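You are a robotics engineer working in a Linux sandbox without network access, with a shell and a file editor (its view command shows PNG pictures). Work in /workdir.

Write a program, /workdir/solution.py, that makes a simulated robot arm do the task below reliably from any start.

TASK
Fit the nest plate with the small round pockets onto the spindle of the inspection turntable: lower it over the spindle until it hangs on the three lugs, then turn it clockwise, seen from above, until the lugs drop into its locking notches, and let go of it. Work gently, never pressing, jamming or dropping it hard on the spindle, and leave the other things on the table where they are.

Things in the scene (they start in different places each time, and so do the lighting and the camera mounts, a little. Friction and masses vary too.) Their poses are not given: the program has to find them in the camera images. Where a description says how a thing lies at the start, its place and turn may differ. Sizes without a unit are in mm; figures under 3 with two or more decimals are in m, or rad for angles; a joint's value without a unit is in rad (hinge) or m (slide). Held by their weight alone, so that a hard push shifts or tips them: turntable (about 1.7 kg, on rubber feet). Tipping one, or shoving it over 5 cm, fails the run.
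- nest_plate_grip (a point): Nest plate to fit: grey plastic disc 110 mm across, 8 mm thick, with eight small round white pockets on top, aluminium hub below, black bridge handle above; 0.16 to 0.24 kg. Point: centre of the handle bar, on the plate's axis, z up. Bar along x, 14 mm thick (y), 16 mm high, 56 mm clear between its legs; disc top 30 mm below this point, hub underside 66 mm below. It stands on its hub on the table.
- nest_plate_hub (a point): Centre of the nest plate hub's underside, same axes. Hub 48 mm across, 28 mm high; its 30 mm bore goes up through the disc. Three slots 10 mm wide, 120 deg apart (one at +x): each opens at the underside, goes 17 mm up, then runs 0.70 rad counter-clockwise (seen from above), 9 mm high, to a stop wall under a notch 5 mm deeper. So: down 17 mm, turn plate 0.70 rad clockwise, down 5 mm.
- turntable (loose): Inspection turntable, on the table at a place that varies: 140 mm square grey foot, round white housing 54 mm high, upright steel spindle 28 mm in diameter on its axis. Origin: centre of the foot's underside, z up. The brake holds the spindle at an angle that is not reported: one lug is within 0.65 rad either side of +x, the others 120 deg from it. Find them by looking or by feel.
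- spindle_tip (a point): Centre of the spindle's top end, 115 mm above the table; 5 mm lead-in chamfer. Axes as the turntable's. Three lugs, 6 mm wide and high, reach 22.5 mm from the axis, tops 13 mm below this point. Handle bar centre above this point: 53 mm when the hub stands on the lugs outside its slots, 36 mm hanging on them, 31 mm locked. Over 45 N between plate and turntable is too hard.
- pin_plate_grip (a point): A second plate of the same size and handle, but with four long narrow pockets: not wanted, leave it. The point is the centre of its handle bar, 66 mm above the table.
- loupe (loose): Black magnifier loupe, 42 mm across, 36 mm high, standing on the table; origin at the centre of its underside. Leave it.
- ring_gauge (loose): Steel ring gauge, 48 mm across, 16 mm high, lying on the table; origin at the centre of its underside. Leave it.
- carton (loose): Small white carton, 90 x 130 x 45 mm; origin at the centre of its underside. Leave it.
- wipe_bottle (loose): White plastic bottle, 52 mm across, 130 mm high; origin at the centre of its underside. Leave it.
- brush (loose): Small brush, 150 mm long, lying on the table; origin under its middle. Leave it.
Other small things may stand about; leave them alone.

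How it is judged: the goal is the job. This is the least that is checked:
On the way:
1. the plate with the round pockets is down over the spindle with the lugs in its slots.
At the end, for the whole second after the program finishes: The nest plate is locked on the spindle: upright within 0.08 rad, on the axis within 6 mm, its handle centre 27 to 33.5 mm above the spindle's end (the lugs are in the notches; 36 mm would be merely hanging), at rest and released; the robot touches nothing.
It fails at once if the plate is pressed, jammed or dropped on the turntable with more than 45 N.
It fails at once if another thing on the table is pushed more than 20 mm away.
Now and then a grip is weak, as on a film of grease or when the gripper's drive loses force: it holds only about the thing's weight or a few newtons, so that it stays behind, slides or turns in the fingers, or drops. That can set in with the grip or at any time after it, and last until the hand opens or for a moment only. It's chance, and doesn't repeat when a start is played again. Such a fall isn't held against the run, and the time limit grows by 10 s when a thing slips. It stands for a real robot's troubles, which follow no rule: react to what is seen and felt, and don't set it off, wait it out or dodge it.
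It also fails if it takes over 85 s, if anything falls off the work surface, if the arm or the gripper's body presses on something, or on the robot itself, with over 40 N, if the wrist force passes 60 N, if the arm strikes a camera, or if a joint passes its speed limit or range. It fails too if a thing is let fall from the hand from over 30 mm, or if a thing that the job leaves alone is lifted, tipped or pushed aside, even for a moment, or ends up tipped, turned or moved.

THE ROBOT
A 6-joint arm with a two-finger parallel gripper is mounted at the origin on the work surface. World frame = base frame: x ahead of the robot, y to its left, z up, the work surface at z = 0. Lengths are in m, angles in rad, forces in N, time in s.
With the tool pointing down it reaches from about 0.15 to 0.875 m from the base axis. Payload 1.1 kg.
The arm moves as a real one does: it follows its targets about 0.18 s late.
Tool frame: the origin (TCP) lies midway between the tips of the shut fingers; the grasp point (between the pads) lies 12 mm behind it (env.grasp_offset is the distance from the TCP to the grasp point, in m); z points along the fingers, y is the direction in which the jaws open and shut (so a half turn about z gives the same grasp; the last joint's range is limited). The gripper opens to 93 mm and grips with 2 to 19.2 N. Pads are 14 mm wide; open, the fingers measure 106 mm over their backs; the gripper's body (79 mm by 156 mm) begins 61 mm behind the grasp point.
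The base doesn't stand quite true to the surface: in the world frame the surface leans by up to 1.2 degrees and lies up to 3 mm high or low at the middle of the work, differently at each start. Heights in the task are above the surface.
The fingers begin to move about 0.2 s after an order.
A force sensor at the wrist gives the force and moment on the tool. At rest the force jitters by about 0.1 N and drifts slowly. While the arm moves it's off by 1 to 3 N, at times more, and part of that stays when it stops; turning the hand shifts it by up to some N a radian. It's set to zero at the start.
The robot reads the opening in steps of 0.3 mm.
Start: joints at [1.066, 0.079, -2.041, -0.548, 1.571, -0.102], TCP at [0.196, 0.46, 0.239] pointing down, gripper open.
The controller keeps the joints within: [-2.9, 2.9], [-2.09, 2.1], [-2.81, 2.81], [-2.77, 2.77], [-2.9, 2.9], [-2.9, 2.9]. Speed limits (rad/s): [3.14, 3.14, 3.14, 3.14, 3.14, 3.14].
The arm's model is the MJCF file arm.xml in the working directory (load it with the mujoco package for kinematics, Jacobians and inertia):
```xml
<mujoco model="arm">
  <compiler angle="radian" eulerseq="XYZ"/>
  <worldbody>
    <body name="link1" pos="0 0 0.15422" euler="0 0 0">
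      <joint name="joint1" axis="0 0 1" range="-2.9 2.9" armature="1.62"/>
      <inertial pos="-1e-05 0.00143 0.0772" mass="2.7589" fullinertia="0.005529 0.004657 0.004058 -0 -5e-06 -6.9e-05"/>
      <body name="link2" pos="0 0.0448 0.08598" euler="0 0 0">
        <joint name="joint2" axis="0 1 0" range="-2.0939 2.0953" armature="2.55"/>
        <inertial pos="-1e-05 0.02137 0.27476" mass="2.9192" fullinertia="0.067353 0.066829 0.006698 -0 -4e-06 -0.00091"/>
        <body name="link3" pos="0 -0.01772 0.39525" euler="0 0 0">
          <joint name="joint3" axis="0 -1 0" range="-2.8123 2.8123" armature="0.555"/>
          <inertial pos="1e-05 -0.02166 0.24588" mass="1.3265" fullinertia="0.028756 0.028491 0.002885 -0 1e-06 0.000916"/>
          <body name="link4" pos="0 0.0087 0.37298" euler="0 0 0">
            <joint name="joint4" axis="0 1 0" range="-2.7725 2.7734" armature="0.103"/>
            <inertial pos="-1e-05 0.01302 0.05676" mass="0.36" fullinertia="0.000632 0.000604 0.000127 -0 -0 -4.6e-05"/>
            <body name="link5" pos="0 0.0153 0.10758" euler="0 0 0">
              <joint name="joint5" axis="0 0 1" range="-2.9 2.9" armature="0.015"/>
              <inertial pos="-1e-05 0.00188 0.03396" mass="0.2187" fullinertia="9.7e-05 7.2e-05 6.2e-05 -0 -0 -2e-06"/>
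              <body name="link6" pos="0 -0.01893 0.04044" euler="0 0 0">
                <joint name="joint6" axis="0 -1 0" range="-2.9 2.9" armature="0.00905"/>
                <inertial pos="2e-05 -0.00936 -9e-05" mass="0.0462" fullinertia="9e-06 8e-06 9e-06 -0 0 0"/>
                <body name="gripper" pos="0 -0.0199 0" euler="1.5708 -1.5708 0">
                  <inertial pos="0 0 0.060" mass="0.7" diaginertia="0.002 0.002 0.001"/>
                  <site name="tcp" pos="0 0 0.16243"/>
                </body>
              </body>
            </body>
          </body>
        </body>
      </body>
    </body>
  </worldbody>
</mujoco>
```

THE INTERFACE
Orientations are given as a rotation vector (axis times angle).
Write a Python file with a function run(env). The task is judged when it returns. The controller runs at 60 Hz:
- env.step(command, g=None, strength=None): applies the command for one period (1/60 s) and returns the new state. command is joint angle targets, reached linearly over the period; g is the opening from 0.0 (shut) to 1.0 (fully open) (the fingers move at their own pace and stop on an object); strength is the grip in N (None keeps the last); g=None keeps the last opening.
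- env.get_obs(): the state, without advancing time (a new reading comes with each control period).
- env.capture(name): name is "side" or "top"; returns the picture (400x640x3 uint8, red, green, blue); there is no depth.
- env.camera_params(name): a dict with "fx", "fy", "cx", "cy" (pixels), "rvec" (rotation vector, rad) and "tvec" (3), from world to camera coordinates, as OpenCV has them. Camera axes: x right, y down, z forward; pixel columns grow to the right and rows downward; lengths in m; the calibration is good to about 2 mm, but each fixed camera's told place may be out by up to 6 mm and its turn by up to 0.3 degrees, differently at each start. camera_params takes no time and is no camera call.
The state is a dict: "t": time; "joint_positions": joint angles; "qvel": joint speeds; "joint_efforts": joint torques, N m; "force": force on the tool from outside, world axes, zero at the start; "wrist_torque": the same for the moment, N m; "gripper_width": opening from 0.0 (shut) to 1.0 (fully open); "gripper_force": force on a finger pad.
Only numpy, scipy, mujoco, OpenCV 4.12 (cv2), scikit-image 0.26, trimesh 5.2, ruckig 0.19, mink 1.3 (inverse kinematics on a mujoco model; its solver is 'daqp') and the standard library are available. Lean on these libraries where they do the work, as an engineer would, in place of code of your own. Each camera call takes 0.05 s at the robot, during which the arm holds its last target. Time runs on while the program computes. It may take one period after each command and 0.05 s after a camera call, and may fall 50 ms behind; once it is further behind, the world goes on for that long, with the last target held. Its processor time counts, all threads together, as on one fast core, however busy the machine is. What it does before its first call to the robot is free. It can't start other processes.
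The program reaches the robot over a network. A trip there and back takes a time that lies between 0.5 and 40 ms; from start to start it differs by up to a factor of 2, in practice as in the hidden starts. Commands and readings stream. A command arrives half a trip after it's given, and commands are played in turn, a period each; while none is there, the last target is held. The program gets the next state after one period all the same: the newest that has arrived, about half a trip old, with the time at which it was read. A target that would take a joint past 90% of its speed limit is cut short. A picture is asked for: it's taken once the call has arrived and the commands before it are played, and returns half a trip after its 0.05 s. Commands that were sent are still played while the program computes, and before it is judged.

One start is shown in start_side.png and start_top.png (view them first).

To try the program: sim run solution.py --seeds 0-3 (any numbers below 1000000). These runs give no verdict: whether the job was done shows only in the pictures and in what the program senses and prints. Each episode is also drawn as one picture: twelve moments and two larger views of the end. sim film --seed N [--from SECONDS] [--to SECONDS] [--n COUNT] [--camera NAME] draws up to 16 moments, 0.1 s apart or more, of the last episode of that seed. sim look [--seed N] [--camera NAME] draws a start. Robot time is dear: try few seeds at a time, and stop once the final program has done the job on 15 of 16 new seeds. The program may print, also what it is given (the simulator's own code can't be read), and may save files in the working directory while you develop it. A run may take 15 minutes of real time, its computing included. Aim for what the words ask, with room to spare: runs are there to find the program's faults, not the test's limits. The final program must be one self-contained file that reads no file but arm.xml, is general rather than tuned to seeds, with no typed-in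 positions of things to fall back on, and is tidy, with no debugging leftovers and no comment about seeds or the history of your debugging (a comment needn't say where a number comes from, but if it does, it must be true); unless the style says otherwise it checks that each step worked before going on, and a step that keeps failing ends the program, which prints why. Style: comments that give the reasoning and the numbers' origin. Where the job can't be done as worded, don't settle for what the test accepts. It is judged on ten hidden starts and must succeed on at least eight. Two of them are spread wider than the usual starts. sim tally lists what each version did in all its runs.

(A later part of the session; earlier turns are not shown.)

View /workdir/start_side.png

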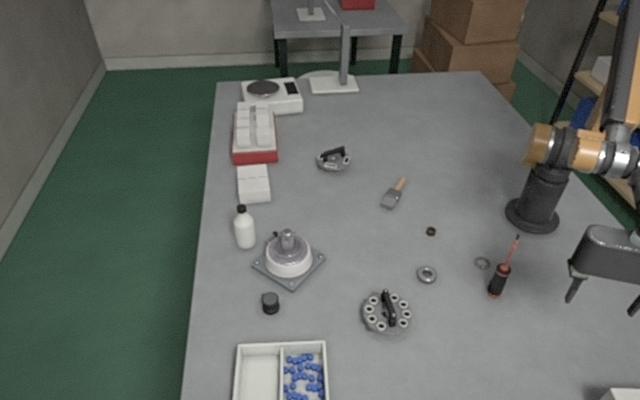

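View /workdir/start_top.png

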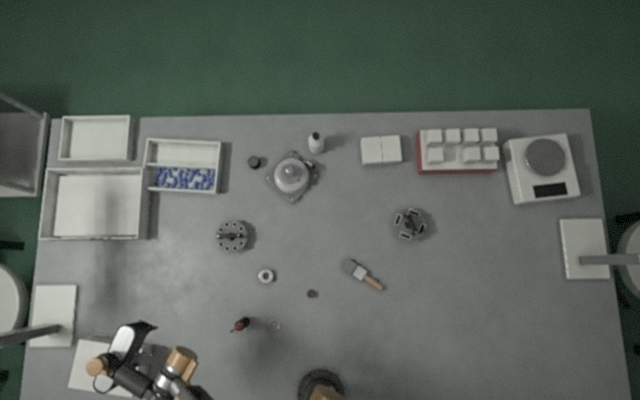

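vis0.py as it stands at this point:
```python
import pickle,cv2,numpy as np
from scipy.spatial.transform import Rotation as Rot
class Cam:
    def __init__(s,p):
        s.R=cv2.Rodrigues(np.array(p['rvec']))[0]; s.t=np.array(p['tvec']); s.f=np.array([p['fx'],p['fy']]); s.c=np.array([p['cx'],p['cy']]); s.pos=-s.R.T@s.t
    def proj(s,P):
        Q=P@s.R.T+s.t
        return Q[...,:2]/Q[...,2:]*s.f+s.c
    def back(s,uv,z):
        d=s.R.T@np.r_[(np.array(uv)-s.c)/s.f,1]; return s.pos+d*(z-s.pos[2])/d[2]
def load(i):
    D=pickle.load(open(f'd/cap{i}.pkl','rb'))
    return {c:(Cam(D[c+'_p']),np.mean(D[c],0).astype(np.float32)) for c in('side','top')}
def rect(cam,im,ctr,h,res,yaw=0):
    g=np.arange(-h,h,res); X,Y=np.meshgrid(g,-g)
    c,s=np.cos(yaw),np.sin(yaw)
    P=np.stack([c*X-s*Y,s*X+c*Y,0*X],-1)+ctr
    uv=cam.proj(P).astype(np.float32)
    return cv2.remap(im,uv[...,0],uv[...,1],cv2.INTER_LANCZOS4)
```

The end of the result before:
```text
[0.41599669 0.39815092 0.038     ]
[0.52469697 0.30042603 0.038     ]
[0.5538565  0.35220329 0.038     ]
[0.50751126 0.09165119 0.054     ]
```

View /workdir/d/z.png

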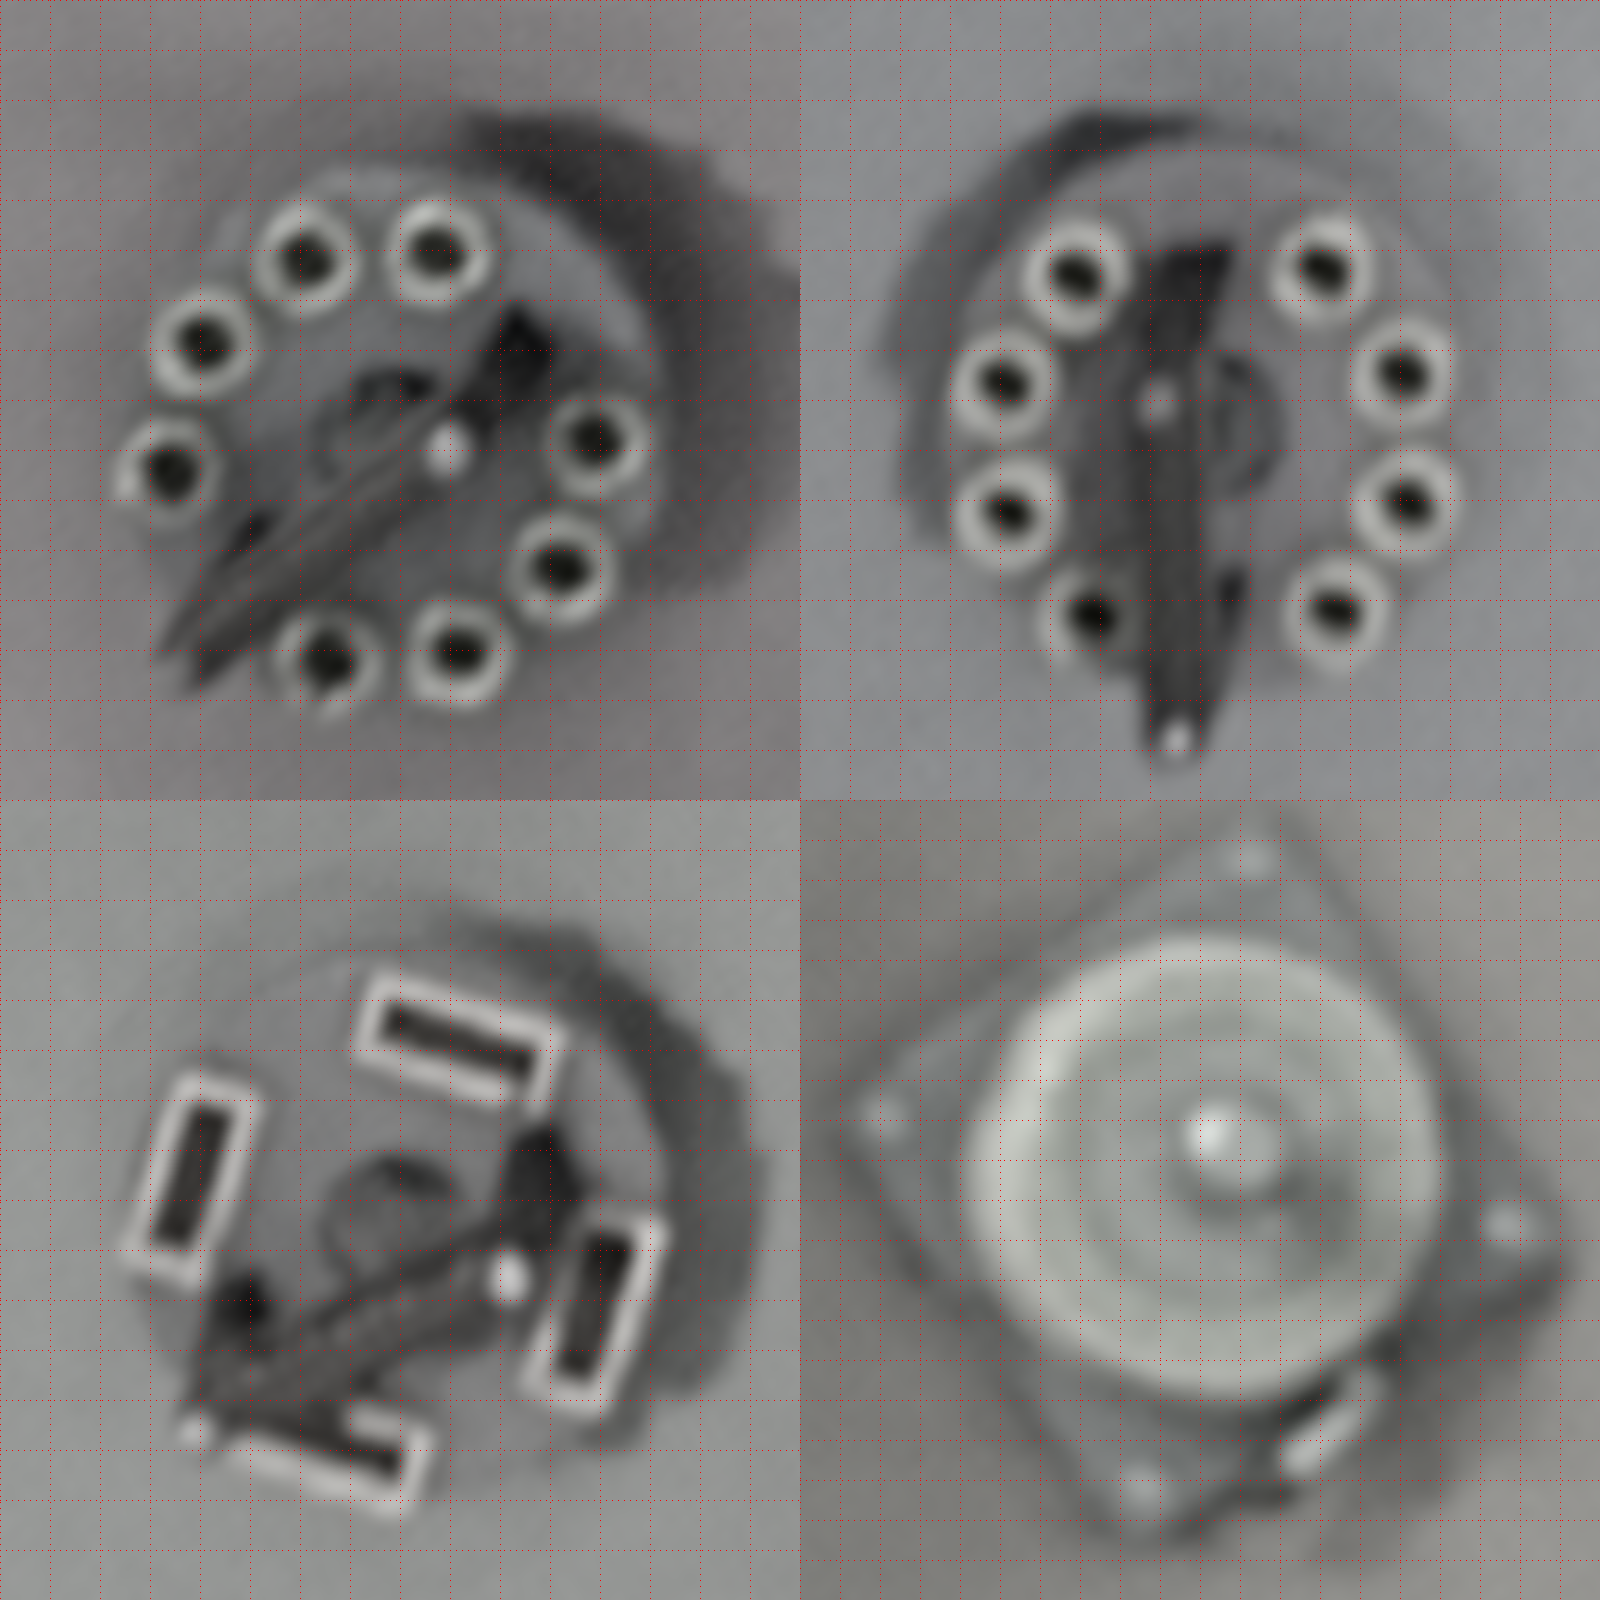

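```bash
cd /workdir; cat > vis1.py <<'E'
from vis0 import *
import time
cv2.setNumThreads(1)
def ring(r,z,x=0,y=0,n=32):
    a=np.arange(n)*2*np.pi/n
    return np.c_[x+r*np.cos(a),y+r*np.sin(a),np.full(n,z)]
def cyl(r,z0,z1,r1=None): return np.vstack([ring(r,z0),ring(r1 or r,z1)])
def box(x,y,z): return np.array([(a,b,c) for a in x for b in y for c in z],float)
class Model:
    def __init__(s,parts):
        s.pts=np.vstack([p for p,_ in parts])*1e-3
        e=np.cumsum([len(p) for p,_ in parts]); s.sl=[(b-len(p),b,l) for b,(p,l) in zip(e,parts)]
        s.n=max(l for _,l in parts)+1
GP=dict(R=42.,ro=10.,ri=5.5,h=1.,a0=36.,da=36.,L=38.,sx=33.,bw=7.)
def plate(g=GP,pin=False):
    P=[(cyl(55,-38,-30),1),(ring(55,-30),2),(ring(15,-30),3)]
    z=-30+g['h']
    if pin:
        for a in (45,135,225,315):
            R=Rot.from_euler('z',a,degrees=True)
            P+=[(R.apply(box((32,48),(-20,20),(z,))),4),(R.apply(box((36,44),(-16,16),(z,))),5)]
    else:
        for s in(1,-1):
            for k in (-1.5,-.5,.5,1.5):
                a=np.radians(90+k*g['da'])*s; x,y=g['R']*np.cos(a),g['R']*np.sin(a)
                P+=[(ring(g['ro'],z,x,y,16),4),(ring(g['ri'],z,x,y,16),5)]
    L=g['L'];w=g['bw']
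    P+=[(box((28,L),(-w,w),(-30,0)),6),(box((-28,-L),(-w,w),(-30,0)),6),(box((-L,L),(-w,w),(-8,8)),6),(box((-L,L),(-w,w),(8,)),7)]
    P+=[(ring(3,8.5,s*g['sx'],0,8),8) for s in(1,-1)]
    return Model(P)
GT=dict(f0=3.,f1=10.,s=56.,sh=12.,r0=58.,r1=56.,h1=50.,r2=48.,h2=55.,r3=32.,h3=62.)
def turnt(g=GT):
    P=[(box((-70,70),(-70,70),(g['f0'],g['f1'])),1),(box((-70,70),(-70,70),(g['f1'],)),2)]
    P+=[(ring(4.5,g['sh'],a*g['s'],b*g['s'],12),3) for a in(1,-1) for b in(1,-1)]
    P+=[(cyl(g['r0'],g['f1'],g['h1'],g['r1']),4),(ring(g['r1'],g['h1']),5),(ring(g['r2'],g['h2']),6),(ring(g['r3'],g['h3']),7),(cyl(14,g['h3'],110),8),(cyl(14,110,115,9),9)]
    return Model(P)
SS=4
def labels(m,cam,p,R,roi):
    x0,y0,w,h=roi
    uv=cam.proj(m.pts@R.T+p)
    q=np.round((((uv-(x0,y0))+.5)*SS-.5)*16).astype(np.int32)
    im=np.zeros((h*SS,w*SS),np.uint8)
    for a,b,l in m.sl: cv2.fillConvexPoly(im,cv2.convexHull(q[a:b]),int(l),cv2.LINE_8,4)
    return im
def band(a,s=.8): 
    return cv2.GaussianBlur(a,(0,0),s)-cv2.GaussianBlur(a,(0,0),3.)
class View:
    def __init__(s,m,cam,img,p,R,grad):
        uv=cam.proj(m.pts@R.T+p); lo=np.floor(uv.min(0)-7).astype(int); hi=np.ceil(uv.max(0)+7).astype(int)
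        s.roi=(*lo,*(hi-lo)); w,h=hi-lo
        s.m,s.cam=m,cam
        s.raw=np.log(img[lo[1]:hi[1],lo[0]:hi[0]].mean(2)+20) if 0 else img[lo[1]:hi[1],lo[0]:hi[0]].mean(2)
        s.obs=band(s.raw,.4)
        v,u=np.mgrid[:h,:w].astype(np.float32); u=u/w*2-1; v=v/h*2-1
        s.poly=np.stack([u*0+1,u,v][:3 if grad else 1],-1)
        s.cell=np.kron(np.arange(h*w).reshape(h,w),np.ones((SS,SS),int))*m.n
    def frac(s,p,R):
        w,h=s.roi[2:]
        return (np.bincount((s.cell+labels(s.m,s.cam,p,R,s.roi)).ravel(),minlength=w*h*s.m.n).reshape(h,w,-1)/SS**2).astype(np.float32)
    def shade(s,p,R):
        F=s.frac(p,R); h,w,n=F.shape
        s.mask=cv2.dilate((F[...,0]<.5).astype(np.uint8),np.ones((3,3)))>0
        B=band((F[...,None]*s.poly[:,:,None]).reshape(h,w,-1))[s.mask]; y=s.obs[s.mask]
        wt=np.ones(len(y),np.float32)
        for _ in range(3):
            c=np.linalg.solve((B.T*wt)@B+1e-3*np.eye(B.shape[1]),(B.T*wt)@y); r=y-B@c
            wt=1/(1+(r/(3*np.median(abs(r))))**2)
        s.c=c.reshape(n,-1); s.tone=(s.poly@s.c.T).astype(np.float32); s.r=r; s.wt=wt; s.sig=1.5*np.median(abs(r))
        s.score=1-np.sum(r*r)/np.sum(y*y)
    def pred(s,p,R):
        return band((s.frac(p,R)*s.tone).sum(2))[s.mask]
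def move(p,R,d): return p+d[:3],R@Rot.from_rotvec(d[3:]).as_matrix()
def fit(m,views,p,R,dofs,it=8,grad=False):
    V=[View(m,c,i,p,R,grad) for c,i in views]
    D=np.array(dofs,float)*np.r_[[.001]*3,[.02]*3]
    for k in range(it):
        J=[];r=[]
        for v in V:
            v.shade(p,R); w=np.sqrt(v.wt)/v.sig
            J.append(np.stack([(v.pred(*move(p,R,d))-v.pred(*move(p,R,-d)))/2*w for d in D],1)); r.append(v.r*w)
        J=np.vstack(J);r=np.concatenate(r)
        x=np.linalg.solve(J.T@J+.1*np.eye(len(D)),J.T@r)
        x*=min(1.3,3/abs(x).max())
        p,R=move(p,R,x@D)
        if abs(x).max()<.05: break
    for v in V: v.shade(p,R)
    return p,R,V
I6=np.eye(6)
def rz(a): return Rot.from_euler('z',a).as_matrix()
def yaw(R): return np.arctan2(R[1,0],R[0,0])
E
cat > v4.py <<'E'
from vis1 import *
class Ortho:
    def __init__(s,res): s.res=res
    def proj(s,P): return P[...,:2]*(1/s.res,-1/s.res)
RES=.0025
def search(m,tones,cam,img,z0,zp,yaws,h):
    ctr=np.array([.55,0,zp]); H=.6
    r=band(rect(cam,img.mean(2),ctr,H,RES),.6)[:,100:380]
    best=None
    for a in yaws:
        t=np.array(tones,np.float32)[labels(m,Ortho(RES),np.zeros(3),rz(a),(-h-8,-h-8,2*h+17,2*h+17))]
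        t=band(cv2.resize(t,None,fx=1/SS,fy=1/SS,interpolation=cv2.INTER_AREA),1.)[8:-8,8:-8]
        s=cv2.matchTemplate(r,t,cv2.TM_CCOEFF_NORMED)
        _,v,_,(x,y)=cv2.minMaxLoc(s)
        if best is None or v>best[0]: best=(v,np.array([ctr[0]-H+(x+h+100)*RES,H-(y+h)*RES,z0]),a)
    return best
res=[];rows=[]
for i in range(12):
    C=load(i);t=time.process_time()
    row=[];rr={}
    for name,m,tones,z0,zp,ys,h,grad in (('nest',plate(),[120,100,110,90,180,30,80,90,90],.066,.037,np.arange(0,np.pi,np.pi/24),23,False),('tt',turnt(),[120,80,120,160,170,170,150,150,150,150],0,.035,np.arange(0,np.pi/2,np.pi/16),36,True)):
        v,p,a=search(m,tones,*C['top'],z0,zp,ys,h)
        pt,Rt,Vt=fit(m,[C['top']],p,rz(a),I6[[0,1,5]],grad=grad,it=12)
        # side: coarse shift
        best=max(((fit(m,[C['side']],pt+(dx,dy,0),Rt,I6[[0,1]],it=0,grad=grad)[2][0].score,dx,dy) for dx in np.arange(-.016,.017,.004) for dy in np.arange(-.02,.021,.005)))
        ps,Rs,Vs=fit(m,[C['side']],pt+(*best[1:],0),Rt,I6[[0,1,5]],grad=grad,it=12)
        print(i,name,'%.2f'%v,(pt*1e3).round(1),((pt-p)*1e3).round(1)[:2],((ps-pt)*1e3).round(1)[:2],round(yaw(Rt),3),round(yaw(Rs)-yaw(Rt),3),'%.2f %.2f'%(Vt[0].score,Vs[0].score))
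        rr[name]=dict(top=(pt,Rt),side=(ps,Rs))
        for V,pp in((Vt[0],(pt,Rt)),(Vs[0],(ps,Rs))):
            pr=(V.frac(*pp)*V.tone).sum(2)
            row+= [cv2.resize(x,(200,200),interpolation=cv2.INTER_CUBIC) for x in (V.raw,pr-pr.mean()+V.raw.mean())]
    print(time.process_time()-t); res.append(rr); rows.append(np.hstack(row))
pickle.dump(res,open('d/res.pkl','wb'))
cv2.imwrite('d/z.png',np.vstack(rows[:8]).clip(0,255))
E
export OMP_NUM_THREADS=1; python v4.py
```

View /workdir/d/z.png

```text
0 nest 0.69 [ 481.8 -241.4   66. ] [-0.7  1.1] [-5.2  1. ] 1.06 -0.008 0.72 0.50
0 tt 0.54 [637.3 -60.3   0. ] [-0.2 -0.3] [-5.7 -0.8] 0.856 0.042 0.68 0.52
0.9568070070000001
1 nest 0.66 [409.8 400.6  66. ] [-0.2  0.6] [  2.2 -14.3] 0.685 0.004 0.67 0.71
1 tt 0.65 [511.6 101.4   0. ] [ 1.6 -1.1] [  3.9 -10.5] 0.609 0.025 0.67 0.62
1.0204873059999997
2 nest 0.56 [526.5 288.   66. ] [-1.   0.5] [-0.8  2.9] 1.616 -0.014 0.62 0.75
2 tt 0.61 [ 612.5 -112.5    0. ] [-2.5  0. ] [-1.   2.2] 0.672 -0.028 0.72 0.53
0.8992264919999999
3 nest 0.66 [ 519.  -370.8   66. ] [-1.  -0.8] [ 5.4 14.9] 2.868 0.009 0.72 0.74
3 tt 0.62 [514.9 -87.1   0. ] [-0.1  0.4] [3. 8.] 0.67 -0.011 0.68 0.51
0.8983980100000002
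4 nest 0.40 [403.4 379.1  66. ] [ 0.9 -0.9] [-3.9 -8.6] -0.022 0.014 0.63 0.73
4 tt 0.63 [609.3 -44.    0. ] [-0.7 -1.5] [ 3.1 -0.7] 0.658 0.024 0.72 0.56
0.9838743690000005
5 nest 0.51 [ 496.2 -393.9   66. ] [1.2 1.1] [10.3  5.6] 0.834 0.006 0.67 0.48
5 tt 0.40 [669.5 137.6   0. ] [2.  0.1] [7.3 4.5] 0.655 0.019 0.62 0.50
1.0925146110000004
6 nest 0.44 [542.8 299.3  66. ] [ 0.3 -0.7] [-5.   5.1] 1.236 0.019 0.63 0.65
6 tt 0.56 [624.9  42.5   0. ] [-0.1  0. ] [-3.5  8.8] 0.447 0.026 0.62 0.54
0.9992952500000003
7 nest 0.63 [ 443. -274.   66.] [0.5 1. ] [-6.2 -9.7] 1.815 -0.009 0.65 0.52
7 tt 0.50 [513.3 -47.    0. ] [0.8 0.5] [-4.  -6.1] 0.541 0.011 0.56 0.58
0.9001903120000003
8 nest 0.60 [501.9 406.6  66. ] [-0.6 -0.9] [-0.2 -5.3] 0.344 0.002 0.68 0.78
8 tt 0.49 [564.5 -23.4   0. ] [-0.5 -0.9] [4.1 0.2] 0.579 -0.019 0.64 0.54
0.9904392509999997
9 nest 0.49 [ 572.7 -237.8   66. ] [ 0.2 -0.3] [0.4 4. ] 0.456 0.019 0.72 0.45
9 tt 0.51 [458.8   9.5   0. ] [ 1.3 -0.5] [-0.2  1.7] 0.454 0.002 0.62 0.50
0.9324816780000003
10 nest 0.56 [ 524.6 -356.5   66. ] [-0.4  1. ] [2.1 6.2] 0.08 0.05 0.72 0.56
10 tt 0.62 [575.9  71.6   0. ] [ 0.9 -0.9] [-1.5  4.1] 0.731 0.023 0.65 0.57
0.9766031299999991
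11 nest 0.58 [ 543.8 -268.2   66. ] [-1.2 -0.7] [14.4  4.8] 1.822 -0.029 0.54 0.48
11 tt 0.65 [449.  -98.2   0. ] [ 1.5 -0.7] [13.5  0.2] 0.783 0.002 0.64 0.55
0.878462678
[ WARN:0@11.999] global loadsave.cpp:1063 imwrite_ Unsupported depth image for selected encoder is fallbacked to CV_8U.
```

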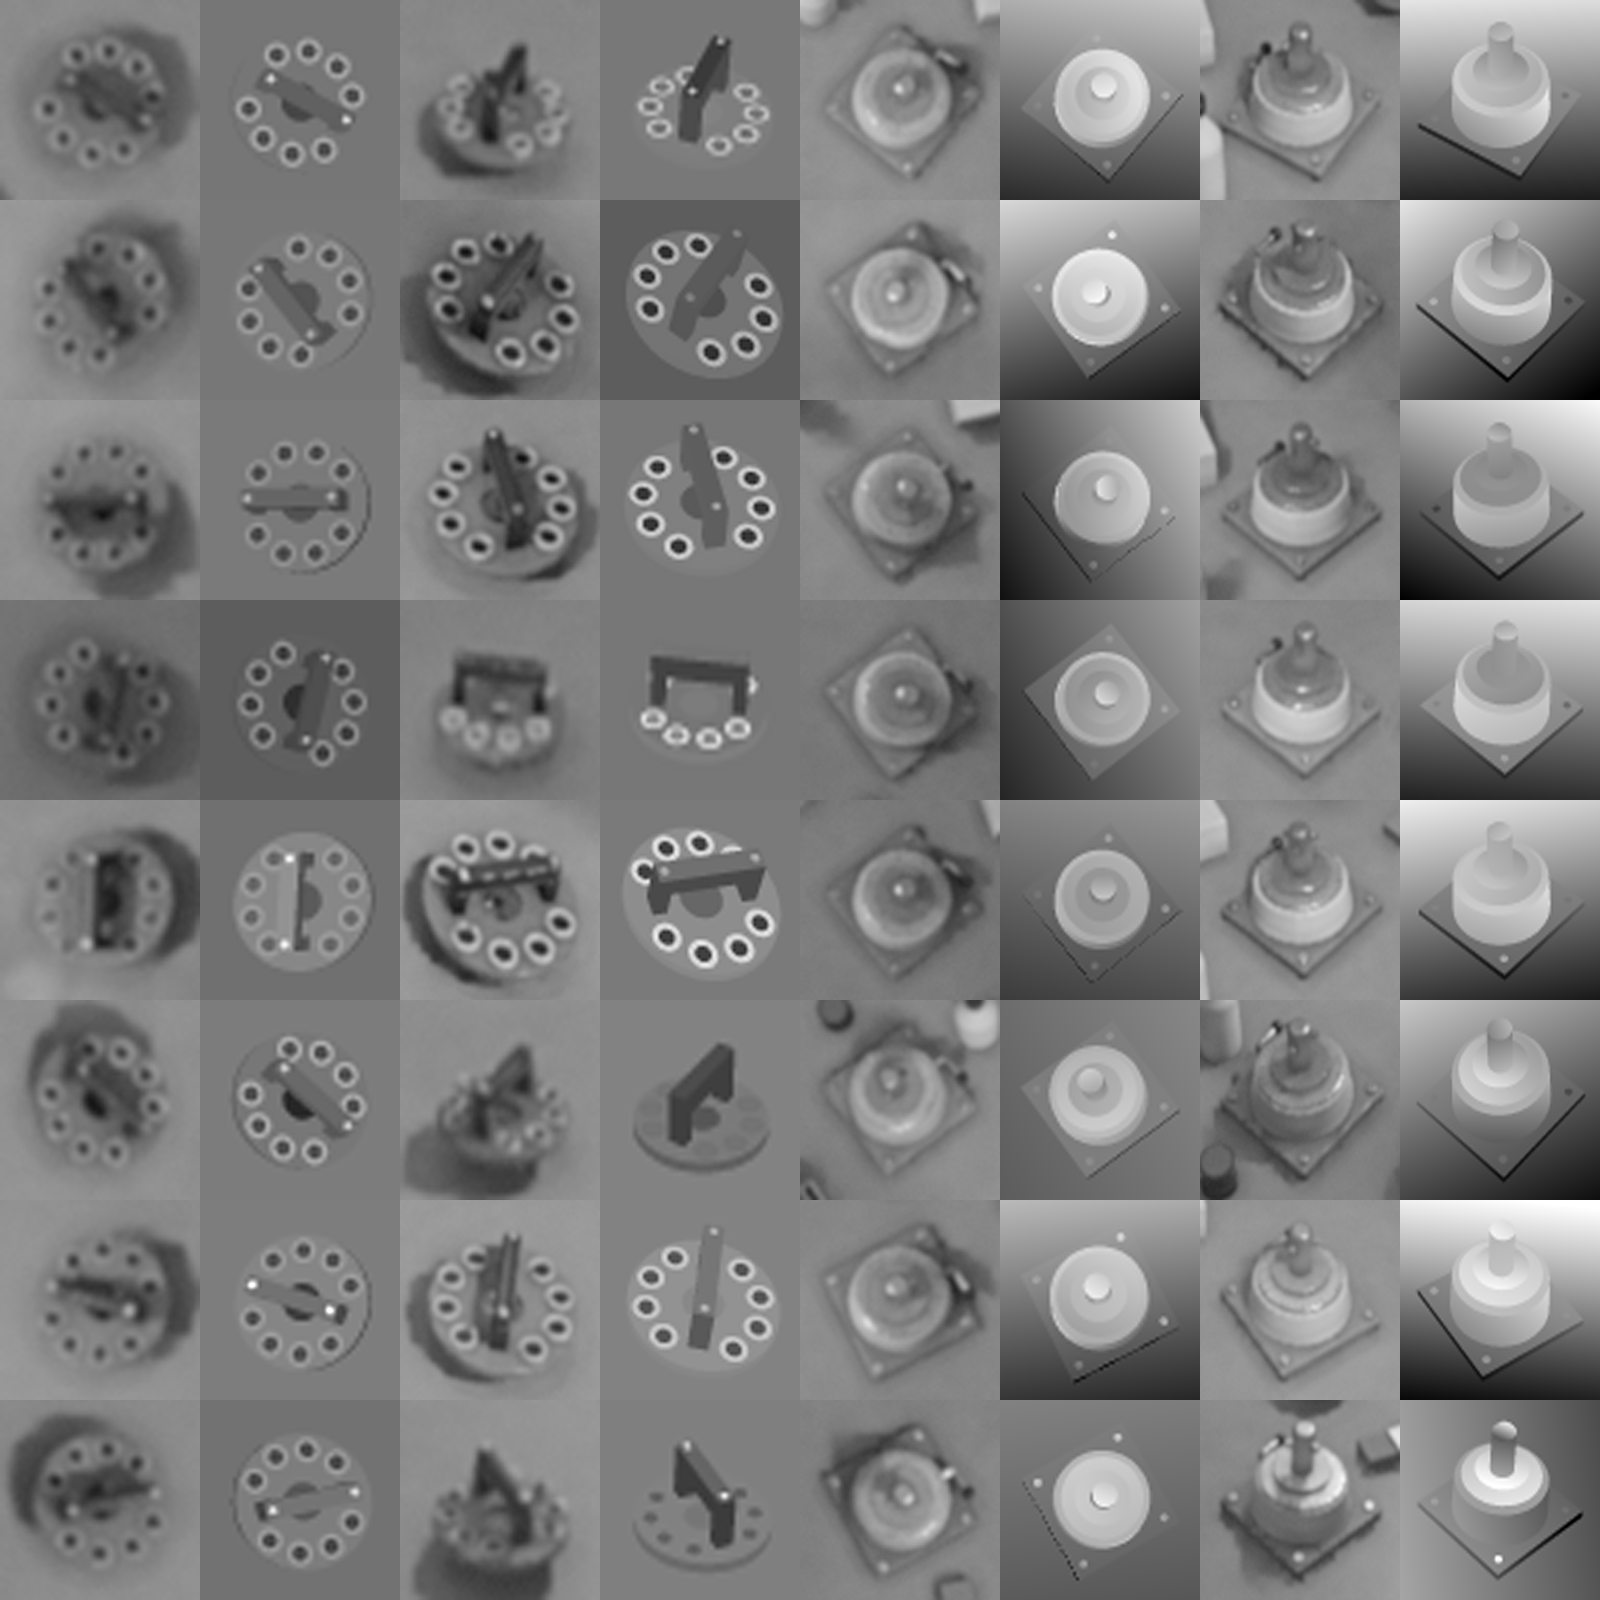

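```bash
cd /workdir; cat > v5.py <<'E'
from vis1 import *
import vis1,sys
res=pickle.load(open('d/res.pkl','rb')); C=[load(i) for i in range(12)]
def plate2(g):
    P=[(cyl(55,-38,-30),1),(ring(55,-30),2),(ring(15,-30),3)]
    z=-30+g['h']
    for s in(1,-1):
        for k in (-1.5,-.5,.5,1.5):
            a=np.radians(90+k*g['da'])*s; x,y=g['R']*np.cos(a),g['R']*np.sin(a)
            P+=[(np.vstack([ring(g['ro'],z,x,y,16),ring(g['ro'],-30,x,y,16)]),4),(ring(g['ri'],-30+g['hi'],x,y,16),5)]
    L=g['L'];w=g['bw'];lw=g['lw']
    P+=[(box((28,g['L2']),(-lw,lw),(-30,0)),6),(box((-28,-g['L2']),(-lw,lw),(-30,0)),6),(box((-L,L),(-w,w),(-8,8)),6),(box((-L,L),(-w,w),(8,)),7)]
    P+=[(ring(3,g['sz'],s*g['sx'],0,8),8) for s in(1,-1)]
    return Model(P)
name=sys.argv[1]
mk,g,grad=(plate2,dict(R=42.,ro=9.5,ri=5.5,h=2.,hi=2.,da=36.,L=38.,L2=38.,sx=33.,sz=8.5,bw=7.,lw=7.),False) if name=='nest' else (turnt,dict(GT),True)
keys=list(g)
for it in range(10):
    m=mk(g); H=np.eye(len(keys))*.5; b=np.zeros(len(keys)); sc=[]
    ms=[[mk({**g,k:g[k]+s*.6}) for s in(1,-1)] for k in keys]
    for i in range(12):
        for c in('top','side'):
            p,R,V=fit(m,[C[i][c]],*res[i][name][c],I6[[0,1,5]],grad=grad,it=4); res[i][name][c]=(p,R); v=V[0]; sc.append(v.score)
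            w=np.sqrt(v.wt)/v.sig
            Jp=np.stack([(v.pred(*move(p,R,d))-v.pred(*move(p,R,-d)))*w for d in I6[[0,1,5]]*np.r_[[.001]*3,[.02]*3]],1)
            J=[]
            for a,bb in ms:
                v.m=a;x=v.pred(p,R);v.m=bb;J.append((x-v.pred(p,R))/1.2*w)
            J=np.stack(J,1); J-=Jp@np.linalg.lstsq(Jp,J,rcond=None)[0]
            H+=J.T@J;b+=J.T@(v.r*w)
    d=np.clip(np.linalg.solve(H,b)*1.5,-1.5,1.5)
    for k,x in zip(keys,d): g[k]+=x
    print(np.mean(sc[::2]).round(3),np.mean(sc[1::2]).round(3),{k:round(float(x),1) for k,x in g.items()})
pickle.dump(res,open(f'd/res_{name}.pkl','wb'))
# average image in object frame
if name=='tt':
    o=[]
    for c in('top','side'):
        acc=[]
        for i in range(12):
            cam,im=C[i][c];p,R=res[i][name][c]
            u0=cam.proj(p+(0,0,.05));u1=cam.proj(p+(0,0,.115));sc_=np.linalg.norm(cam.pos-p)/cam.f[0]/.00025
            an=np.degrees(np.arctan2(*(u1-u0)*(1,-1))) if c=='side' else 0
            M=cv2.getRotationMatrix2D(tuple(u0),an,sc_);M[:,2]+=400-u0
            acc.append(cv2.warpAffine(im,M,(800,800),flags=cv2.INTER_LANCZOS4))
        o.append(np.mean(acc,0))
    cv2.imwrite('d/z.png',((np.hstack(o)-60)*2).clip(0,255).astype(np.uint8)[...,::-1])
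E
export OMP_NUM_THREADS=1; python v5.py nest > d/a & python v5.py tt; wait; cat d/a
```

View /workdir/d/z.png

```text
0.653 0.543 {'f0': 2.5, 'f1': 10.4, 's': 57.0, 'sh': 13.5, 'r0': 58.1, 'r1': 56.1, 'h1': 48.6, 'r2': 48.9, 'h2': 53.9, 'r3': 32.4, 'h3': 61.5}
0.663 0.571 {'f0': 1.8, 'f1': 10.6, 's': 57.4, 'sh': 15.0, 'r0': 58.1, 'r1': 56.3, 'h1': 47.1, 'r2': 49.5, 'h2': 52.9, 'r3': 32.7, 'h3': 61.1}
0.665 0.598 {'f0': 1.0, 'f1': 10.7, 's': 57.6, 'sh': 16.0, 'r0': 58.2, 'r1': 56.3, 'h1': 45.9, 'r2': 49.9, 'h2': 51.9, 'r3': 33.2, 'h3': 60.8}
0.668 0.615 {'f0': 0.1, 'f1': 10.7, 's': 57.7, 'sh': 16.0, 'r0': 58.2, 'r1': 56.3, 'h1': 45.2, 'r2': 50.2, 'h2': 51.4, 'r3': 33.6, 'h3': 60.4}
0.669 0.621 {'f0': -0.9, 'f1': 10.6, 's': 57.8, 'sh': 15.8, 'r0': 58.3, 'r1': 56.2, 'h1': 44.6, 'r2': 50.3, 'h2': 51.0, 'r3': 34.1, 'h3': 60.1}
0.67 0.623 {'f0': -1.5, 'f1': 10.9, 's': 57.8, 'sh': 15.7, 'r0': 58.4, 'r1': 56.1, 'h1': 44.7, 'r2': 50.4, 'h2': 50.9, 'r3': 34.5, 'h3': 59.9}
0.672 0.623 {'f0': -2.1, 'f1': 11.0, 's': 57.8, 'sh': 15.6, 'r0': 58.5, 'r1': 56.0, 'h1': 44.7, 'r2': 50.5, 'h2': 50.9, 'r3': 34.9, 'h3': 59.6}
0.674 0.622 {'f0': -3.1, 'f1': 10.4, 's': 57.8, 'sh': 15.2, 'r0': 58.6, 'r1': 56.0, 'h1': 44.1, 'r2': 50.6, 'h2': 50.3, 'r3': 35.6, 'h3': 58.3}
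0.675 0.622 {'f0': -3.8, 'f1': 10.2, 's': 57.8, 'sh': 14.9, 'r0': 58.7, 'r1': 55.9, 'h1': 43.9, 'r2': 50.7, 'h2': 50.0, 'r3': 36.6, 'h3': 56.8}
0.678 0.629 {'f0': -4.2, 'f1': 10.1, 's': 57.9, 'sh': 14.7, 'r0': 58.7, 'r1': 55.8, 'h1': 43.6, 'r2': 50.8, 'h2': 49.7, 'r3': 37.8, 'h3': 55.3}
0.669 0.609 {'R': 42.1, 'ro': 9.2, 'ri': 5.5, 'h': 3.5, 'hi': 2.1, 'da': 36.1, 'L': 36.8, 'L2': 37.9, 'sx': 33.0, 'sz': 7.8, 'bw': 6.1, 'lw': 7.1}
0.67 0.625 {'R': 42.1, 'ro': 9.2, 'ri': 5.5, 'h': 4.4, 'hi': 2.5, 'da': 36.1, 'L': 36.4, 'L2': 37.6, 'sx': 33.0, 'sz': 7.6, 'bw': 5.6, 'lw': 6.9}
0.671 0.629 {'R': 42.1, 'ro': 9.1, 'ri': 5.5, 'h': 4.9, 'hi': 2.8, 'da': 36.1, 'L': 36.9, 'L2': 37.7, 'sx': 33.0, 'sz': 7.6, 'bw': 5.4, 'lw': 6.7}
0.671 0.634 {'R': 42.1, 'ro': 9.0, 'ri': 5.4, 'h': 5.3, 'hi': 3.1, 'da': 36.1, 'L': 36.8, 'L2': 37.6, 'sx': 33.0, 'sz': 7.8, 'bw': 5.3, 'lw': 6.6}
0.672 0.638 {'R': 42.1, 'ro': 9.0, 'ri': 5.4, 'h': 5.4, 'hi': 3.2, 'da': 36.1, 'L': 36.5, 'L2': 37.6, 'sx': 33.0, 'sz': 7.9, 'bw': 5.3, 'lw': 6.7}
0.671 0.635 {'R': 42.1, 'ro': 9.0, 'ri': 5.4, 'h': 5.7, 'hi': 3.3, 'da': 36.1, 'L': 36.5, 'L2': 37.6, 'sx': 33.0, 'sz': 7.9, 'bw': 5.3, 'lw': 6.6}
0.673 0.635 {'R': 42.1, 'ro': 9.0, 'ri': 5.4, 'h': 5.9, 'hi': 3.5, 'da': 36.1, 'L': 36.5, 'L2': 37.6, 'sx': 33.0, 'sz': 8.0, 'bw': 5.3, 'lw': 6.6}
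0.673 0.636 {'R': 42.0, 'ro': 9.0, 'ri': 5.4, 'h': 6.1, 'hi': 3.6, 'da': 36.1, 'L': 36.7, 'L2': 37.6, 'sx': 33.0, 'sz': 8.1, 'bw': 5.3, 'lw': 6.6}
0.672 0.636 {'R': 42.0, 'ro': 9.0, 'ri': 5.3, 'h': 6.2, 'hi': 3.7, 'da': 36.1, 'L': 36.7, 'L2': 37.6, 'sx': 32.9, 'sz': 8.1, 'bw': 5.3, 'lw': 6.5}
0.673 0.635 {'R': 42.0, 'ro': 8.9, 'ri': 5.3, 'h': 6.3, 'hi': 3.8, 'da': 36.1, 'L': 36.6, 'L2': 37.5, 'sx': 33.0, 'sz': 8.2, 'bw': 5.3, 'lw': 6.5}
```

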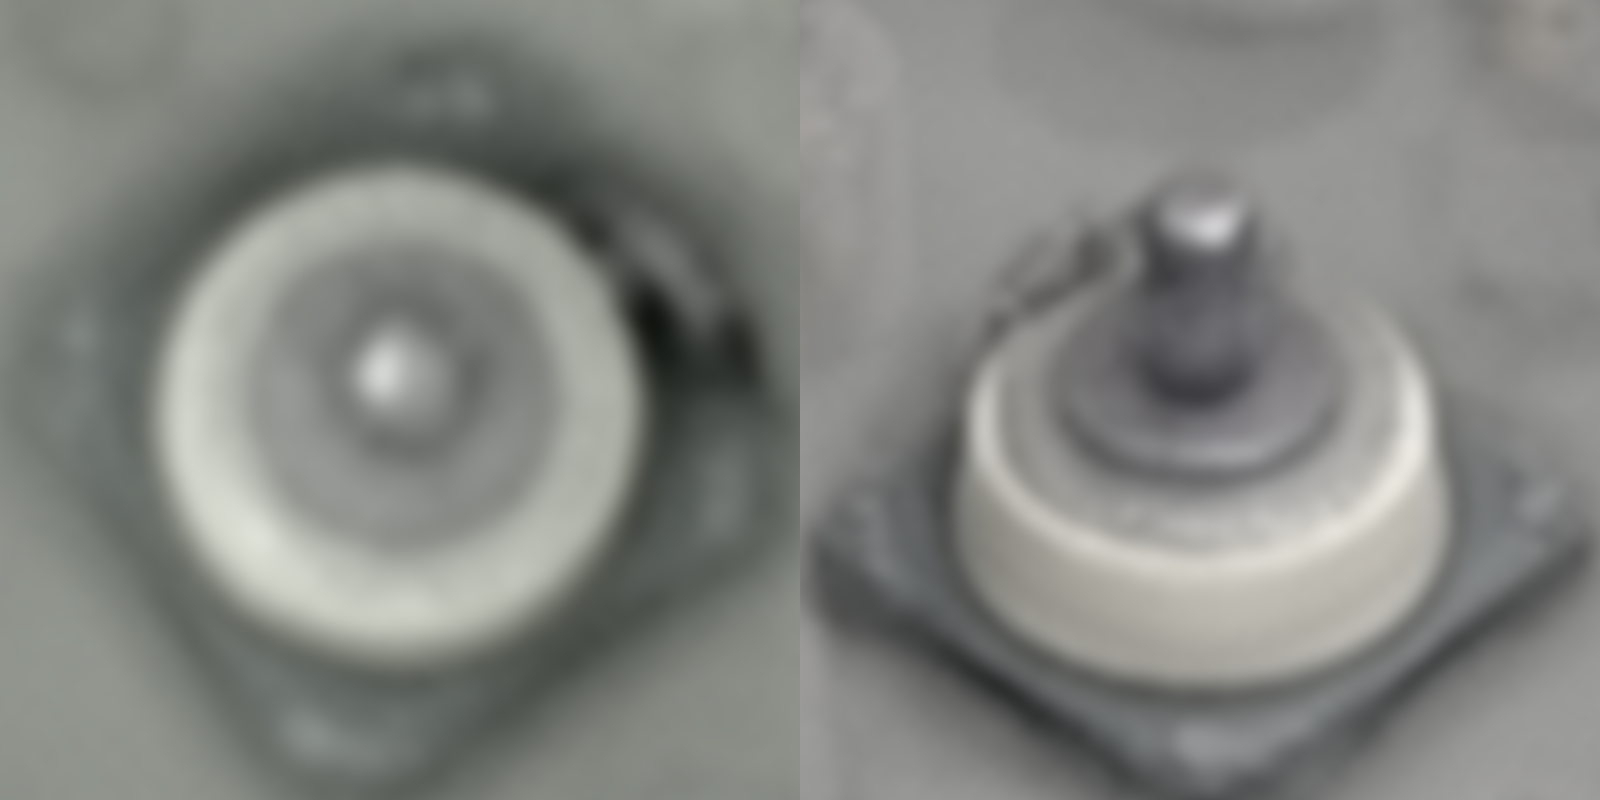

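```bash
cd /workdir; cat > exp1.py <<'E'
import numpy as np, pickle, mujoco, cv2
from scipy.spatial.transform import Rotation as Rot
M=mujoco.MjModel.from_xml_path('arm.xml');Dd=mujoco.MjData(M)
def fk(q):
    Dd.qpos[:]=q;mujoco.mj_kinematics(M,Dd);return Dd.site_xpos[0].copy(),Dd.site_xmat[0].reshape(3,3).copy()
def down(a):
    c,s=np.cos(a),np.sin(a);return np.array([[c,s,0],[s,-c,0],[0,0,-1.]])
def ik(q,p,R):
    q=q.copy();J=np.zeros((6,6))
    for _ in range(6):
        p0,R0=fk(q);e=np.r_[p-p0,cv2.Rodrigues(R@R0.T)[0].ravel()]
        if abs(e).max()<1e-6:break
        mujoco.mj_comPos(M,Dd);mujoco.mj_jacSite(M,Dd,J[:3],J[3:],0);q+=np.linalg.solve(J,e)
    return q
def run(env):
    L=[];I=[]
    o=env.get_obs();S=dict(q=o['joint_positions'].copy(),o=o,tag='')
    p,R=fk(S['q']);S['x']=np.r_[p,np.arctan2(R[1,0],R[0,0])];print(S['x'])
    def step(x,g=None,s=None):
        S['x']=np.array(x,float);S['q']=ik(S['q'],S['x'][:3],down(x[3]));o=S['o']=env.step(S['q'],g,s)
        p,R=fk(o['joint_positions']);L.append(dict(o,x=S['x'],p=p,R=R,qc=S['q'],tag=S['tag']));return o
    def mv(x,T,g=None):
        x0=S['x'];n=int(T*60)
        for i in range(1,n+1):
            u=i/n;step(x0+(np.array(x)-x0)*u**3*(10-15*u+6*u*u),g)
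    def wait(T,g=None,s=None):
        for i in range(int(T*60)):step(S['x'],g,s)
    def snap(): I.append(dict(side=env.capture('side'),top=env.capture('top'),o=S['o'],x=S['x']))
    def touch(zmin):
        f0=np.mean([l['force'] for l in L[-10:]],0)
        while S['x'][2]>zmin:
            o=step(S['x']-(0,0,.012/60,0))
            if o['force'][2]-f0[2]>3:break
        wait(.6);print('touch',L[-1]['p'],S['x'],L[-1]['force']-f0);return L[-1]['p'][2]
    tt=np.array([.5135,.098]);pl=np.array([.411,.396]);a=.685
    a0=S['x'][3];a+=np.pi*round((a0-a)/np.pi)
    S['tag']='go';mv([*tt,.25,a],1.8,0);mv([*tt,.135,a],1);wait(.6);snap()
    S['tag']='t1';zt=touch(.1)
    S['tag']='go';mv([*tt,.18,a],.7);mv([*pl,.18,a],1.3);mv([*pl,.095,a],.9);wait(.6)
    S['tag']='t2';zb=touch(.06)
    S['tag']='go';mv([*pl,zb+.01,a],.5);wait(.7,.6);mv([*pl,zb-.0195,a],.8);wait(.4);snap()
    S['tag']='grip';wait(1.2,0,19.2);snap()
    S['tag']='lift';mv([*pl,zt+.08,a],1.2);wait(.6);snap()
    S['tag']='go';mv([*tt,zt+.08,a],1.5);wait(.6);snap()
    q6=S['q'][5];print('q',S['q'],a)
    for k,b in enumerate(np.arange(-1.6,1.61,.8)):
        S['tag']='turn';mv([*tt,zt+.08,a+q6-b],1.6 if k==0 else 1);wait(.6);snap();print(S['q'],S['x'])
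    S['tag']='slow';mv([*tt,zt+.08,a+q6],4);wait(.5)
    pickle.dump((L,I,{c:env.camera_params(c) for c in('side','top')}),open('d/e1.pkl','wb'))
E
sim run exp1.py --seeds 1; cat > p1.py <<'E'
import pickle,numpy as np,cv2
L,I,P=pickle.load(open('d/e1.pkl','rb'))
from vis0 import *
rows=[]
for c in('side','top'):
    cam=Cam(P[c]);r=[]
    for s in I:
        u=cam.proj(s['x'][:3]).astype(int);r.append(cv2.resize(s[c][u[1]-50:u[1]+50,u[0]-50:u[0]+50],(380,380),interpolation=cv2.INTER_CUBIC))
    rows+=[np.hstack(r[:5]),np.hstack(r[5:10])]
cv2.imwrite('d/z.png',np.vstack(rows)[...,::-1])
E
python p1.py; python -c "import matplotlib; print(matplotlib.__version__)"
```

View /workdir/d/z.png

```text
seed 1: ran (34.68 s, 0.1 s of it while the program computed)
  peaks (forces smoothed over 0.04 s; joint_speed as a share of its limit): {'wrist_N': 18.87, 'joint_speed': 0.44}
  printed:
    [0.19588354 0.45983887 0.23811592 1.16800589]
    touch [0.51393798 0.09804553 0.11559235] [0.5135 0.098  0.1136 0.685 ] [-11.54975074  -0.99001467  15.02430306]
    touch [0.41213348 0.3968603  0.07583268] [0.411  0.396  0.0736 0.685 ] [-1.07420777 -1.28731088  8.68403283]
    q [ 0.09071284  0.20147939 -2.03585778 -0.66654291  1.57079327 -0.59429461] 0.685
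    [ 0.0907126   0.20147964 -2.03585826 -0.66654525  1.57079643 -1.59999646] [0.5135     0.098      0.19559235 1.69070539]
    [ 0.0907128   0.20147948 -2.03585794 -0.66654373  1.57079377 -0.79999626] [0.5135     0.098      0.19559235 0.89070539]
    [ 9.07128819e-02  2.01479037e-01 -2.03585718e+00 -6.66539885e-01
      1.57079265e+00  3.82116157e-06] [0.5135     0.098      0.19559235 0.09070539]
    [ 0.0907128   0.20147857 -2.03585643 -0.66653605  1.57079377  0.80000374] [ 0.5135      0.098       0.19559235 -0.70929461]
    [ 0.0907126   0.20147837 -2.03585617 -0.66653454  1.57079643  1.60000354] [ 0.5135      0.098       0.19559235 -1.50929461]
seed 1 drawn, picture: /workdir/pics/film_13_1.png
1 run
Traceback (most recent call last):
  File "<string>", line 1, in <module>
    import matplotlib; print(matplotlib.__version__)
    ^^^^^^^^^^^^^^^^^
ModuleNotFoundError: No module named 'matplotlib'
```

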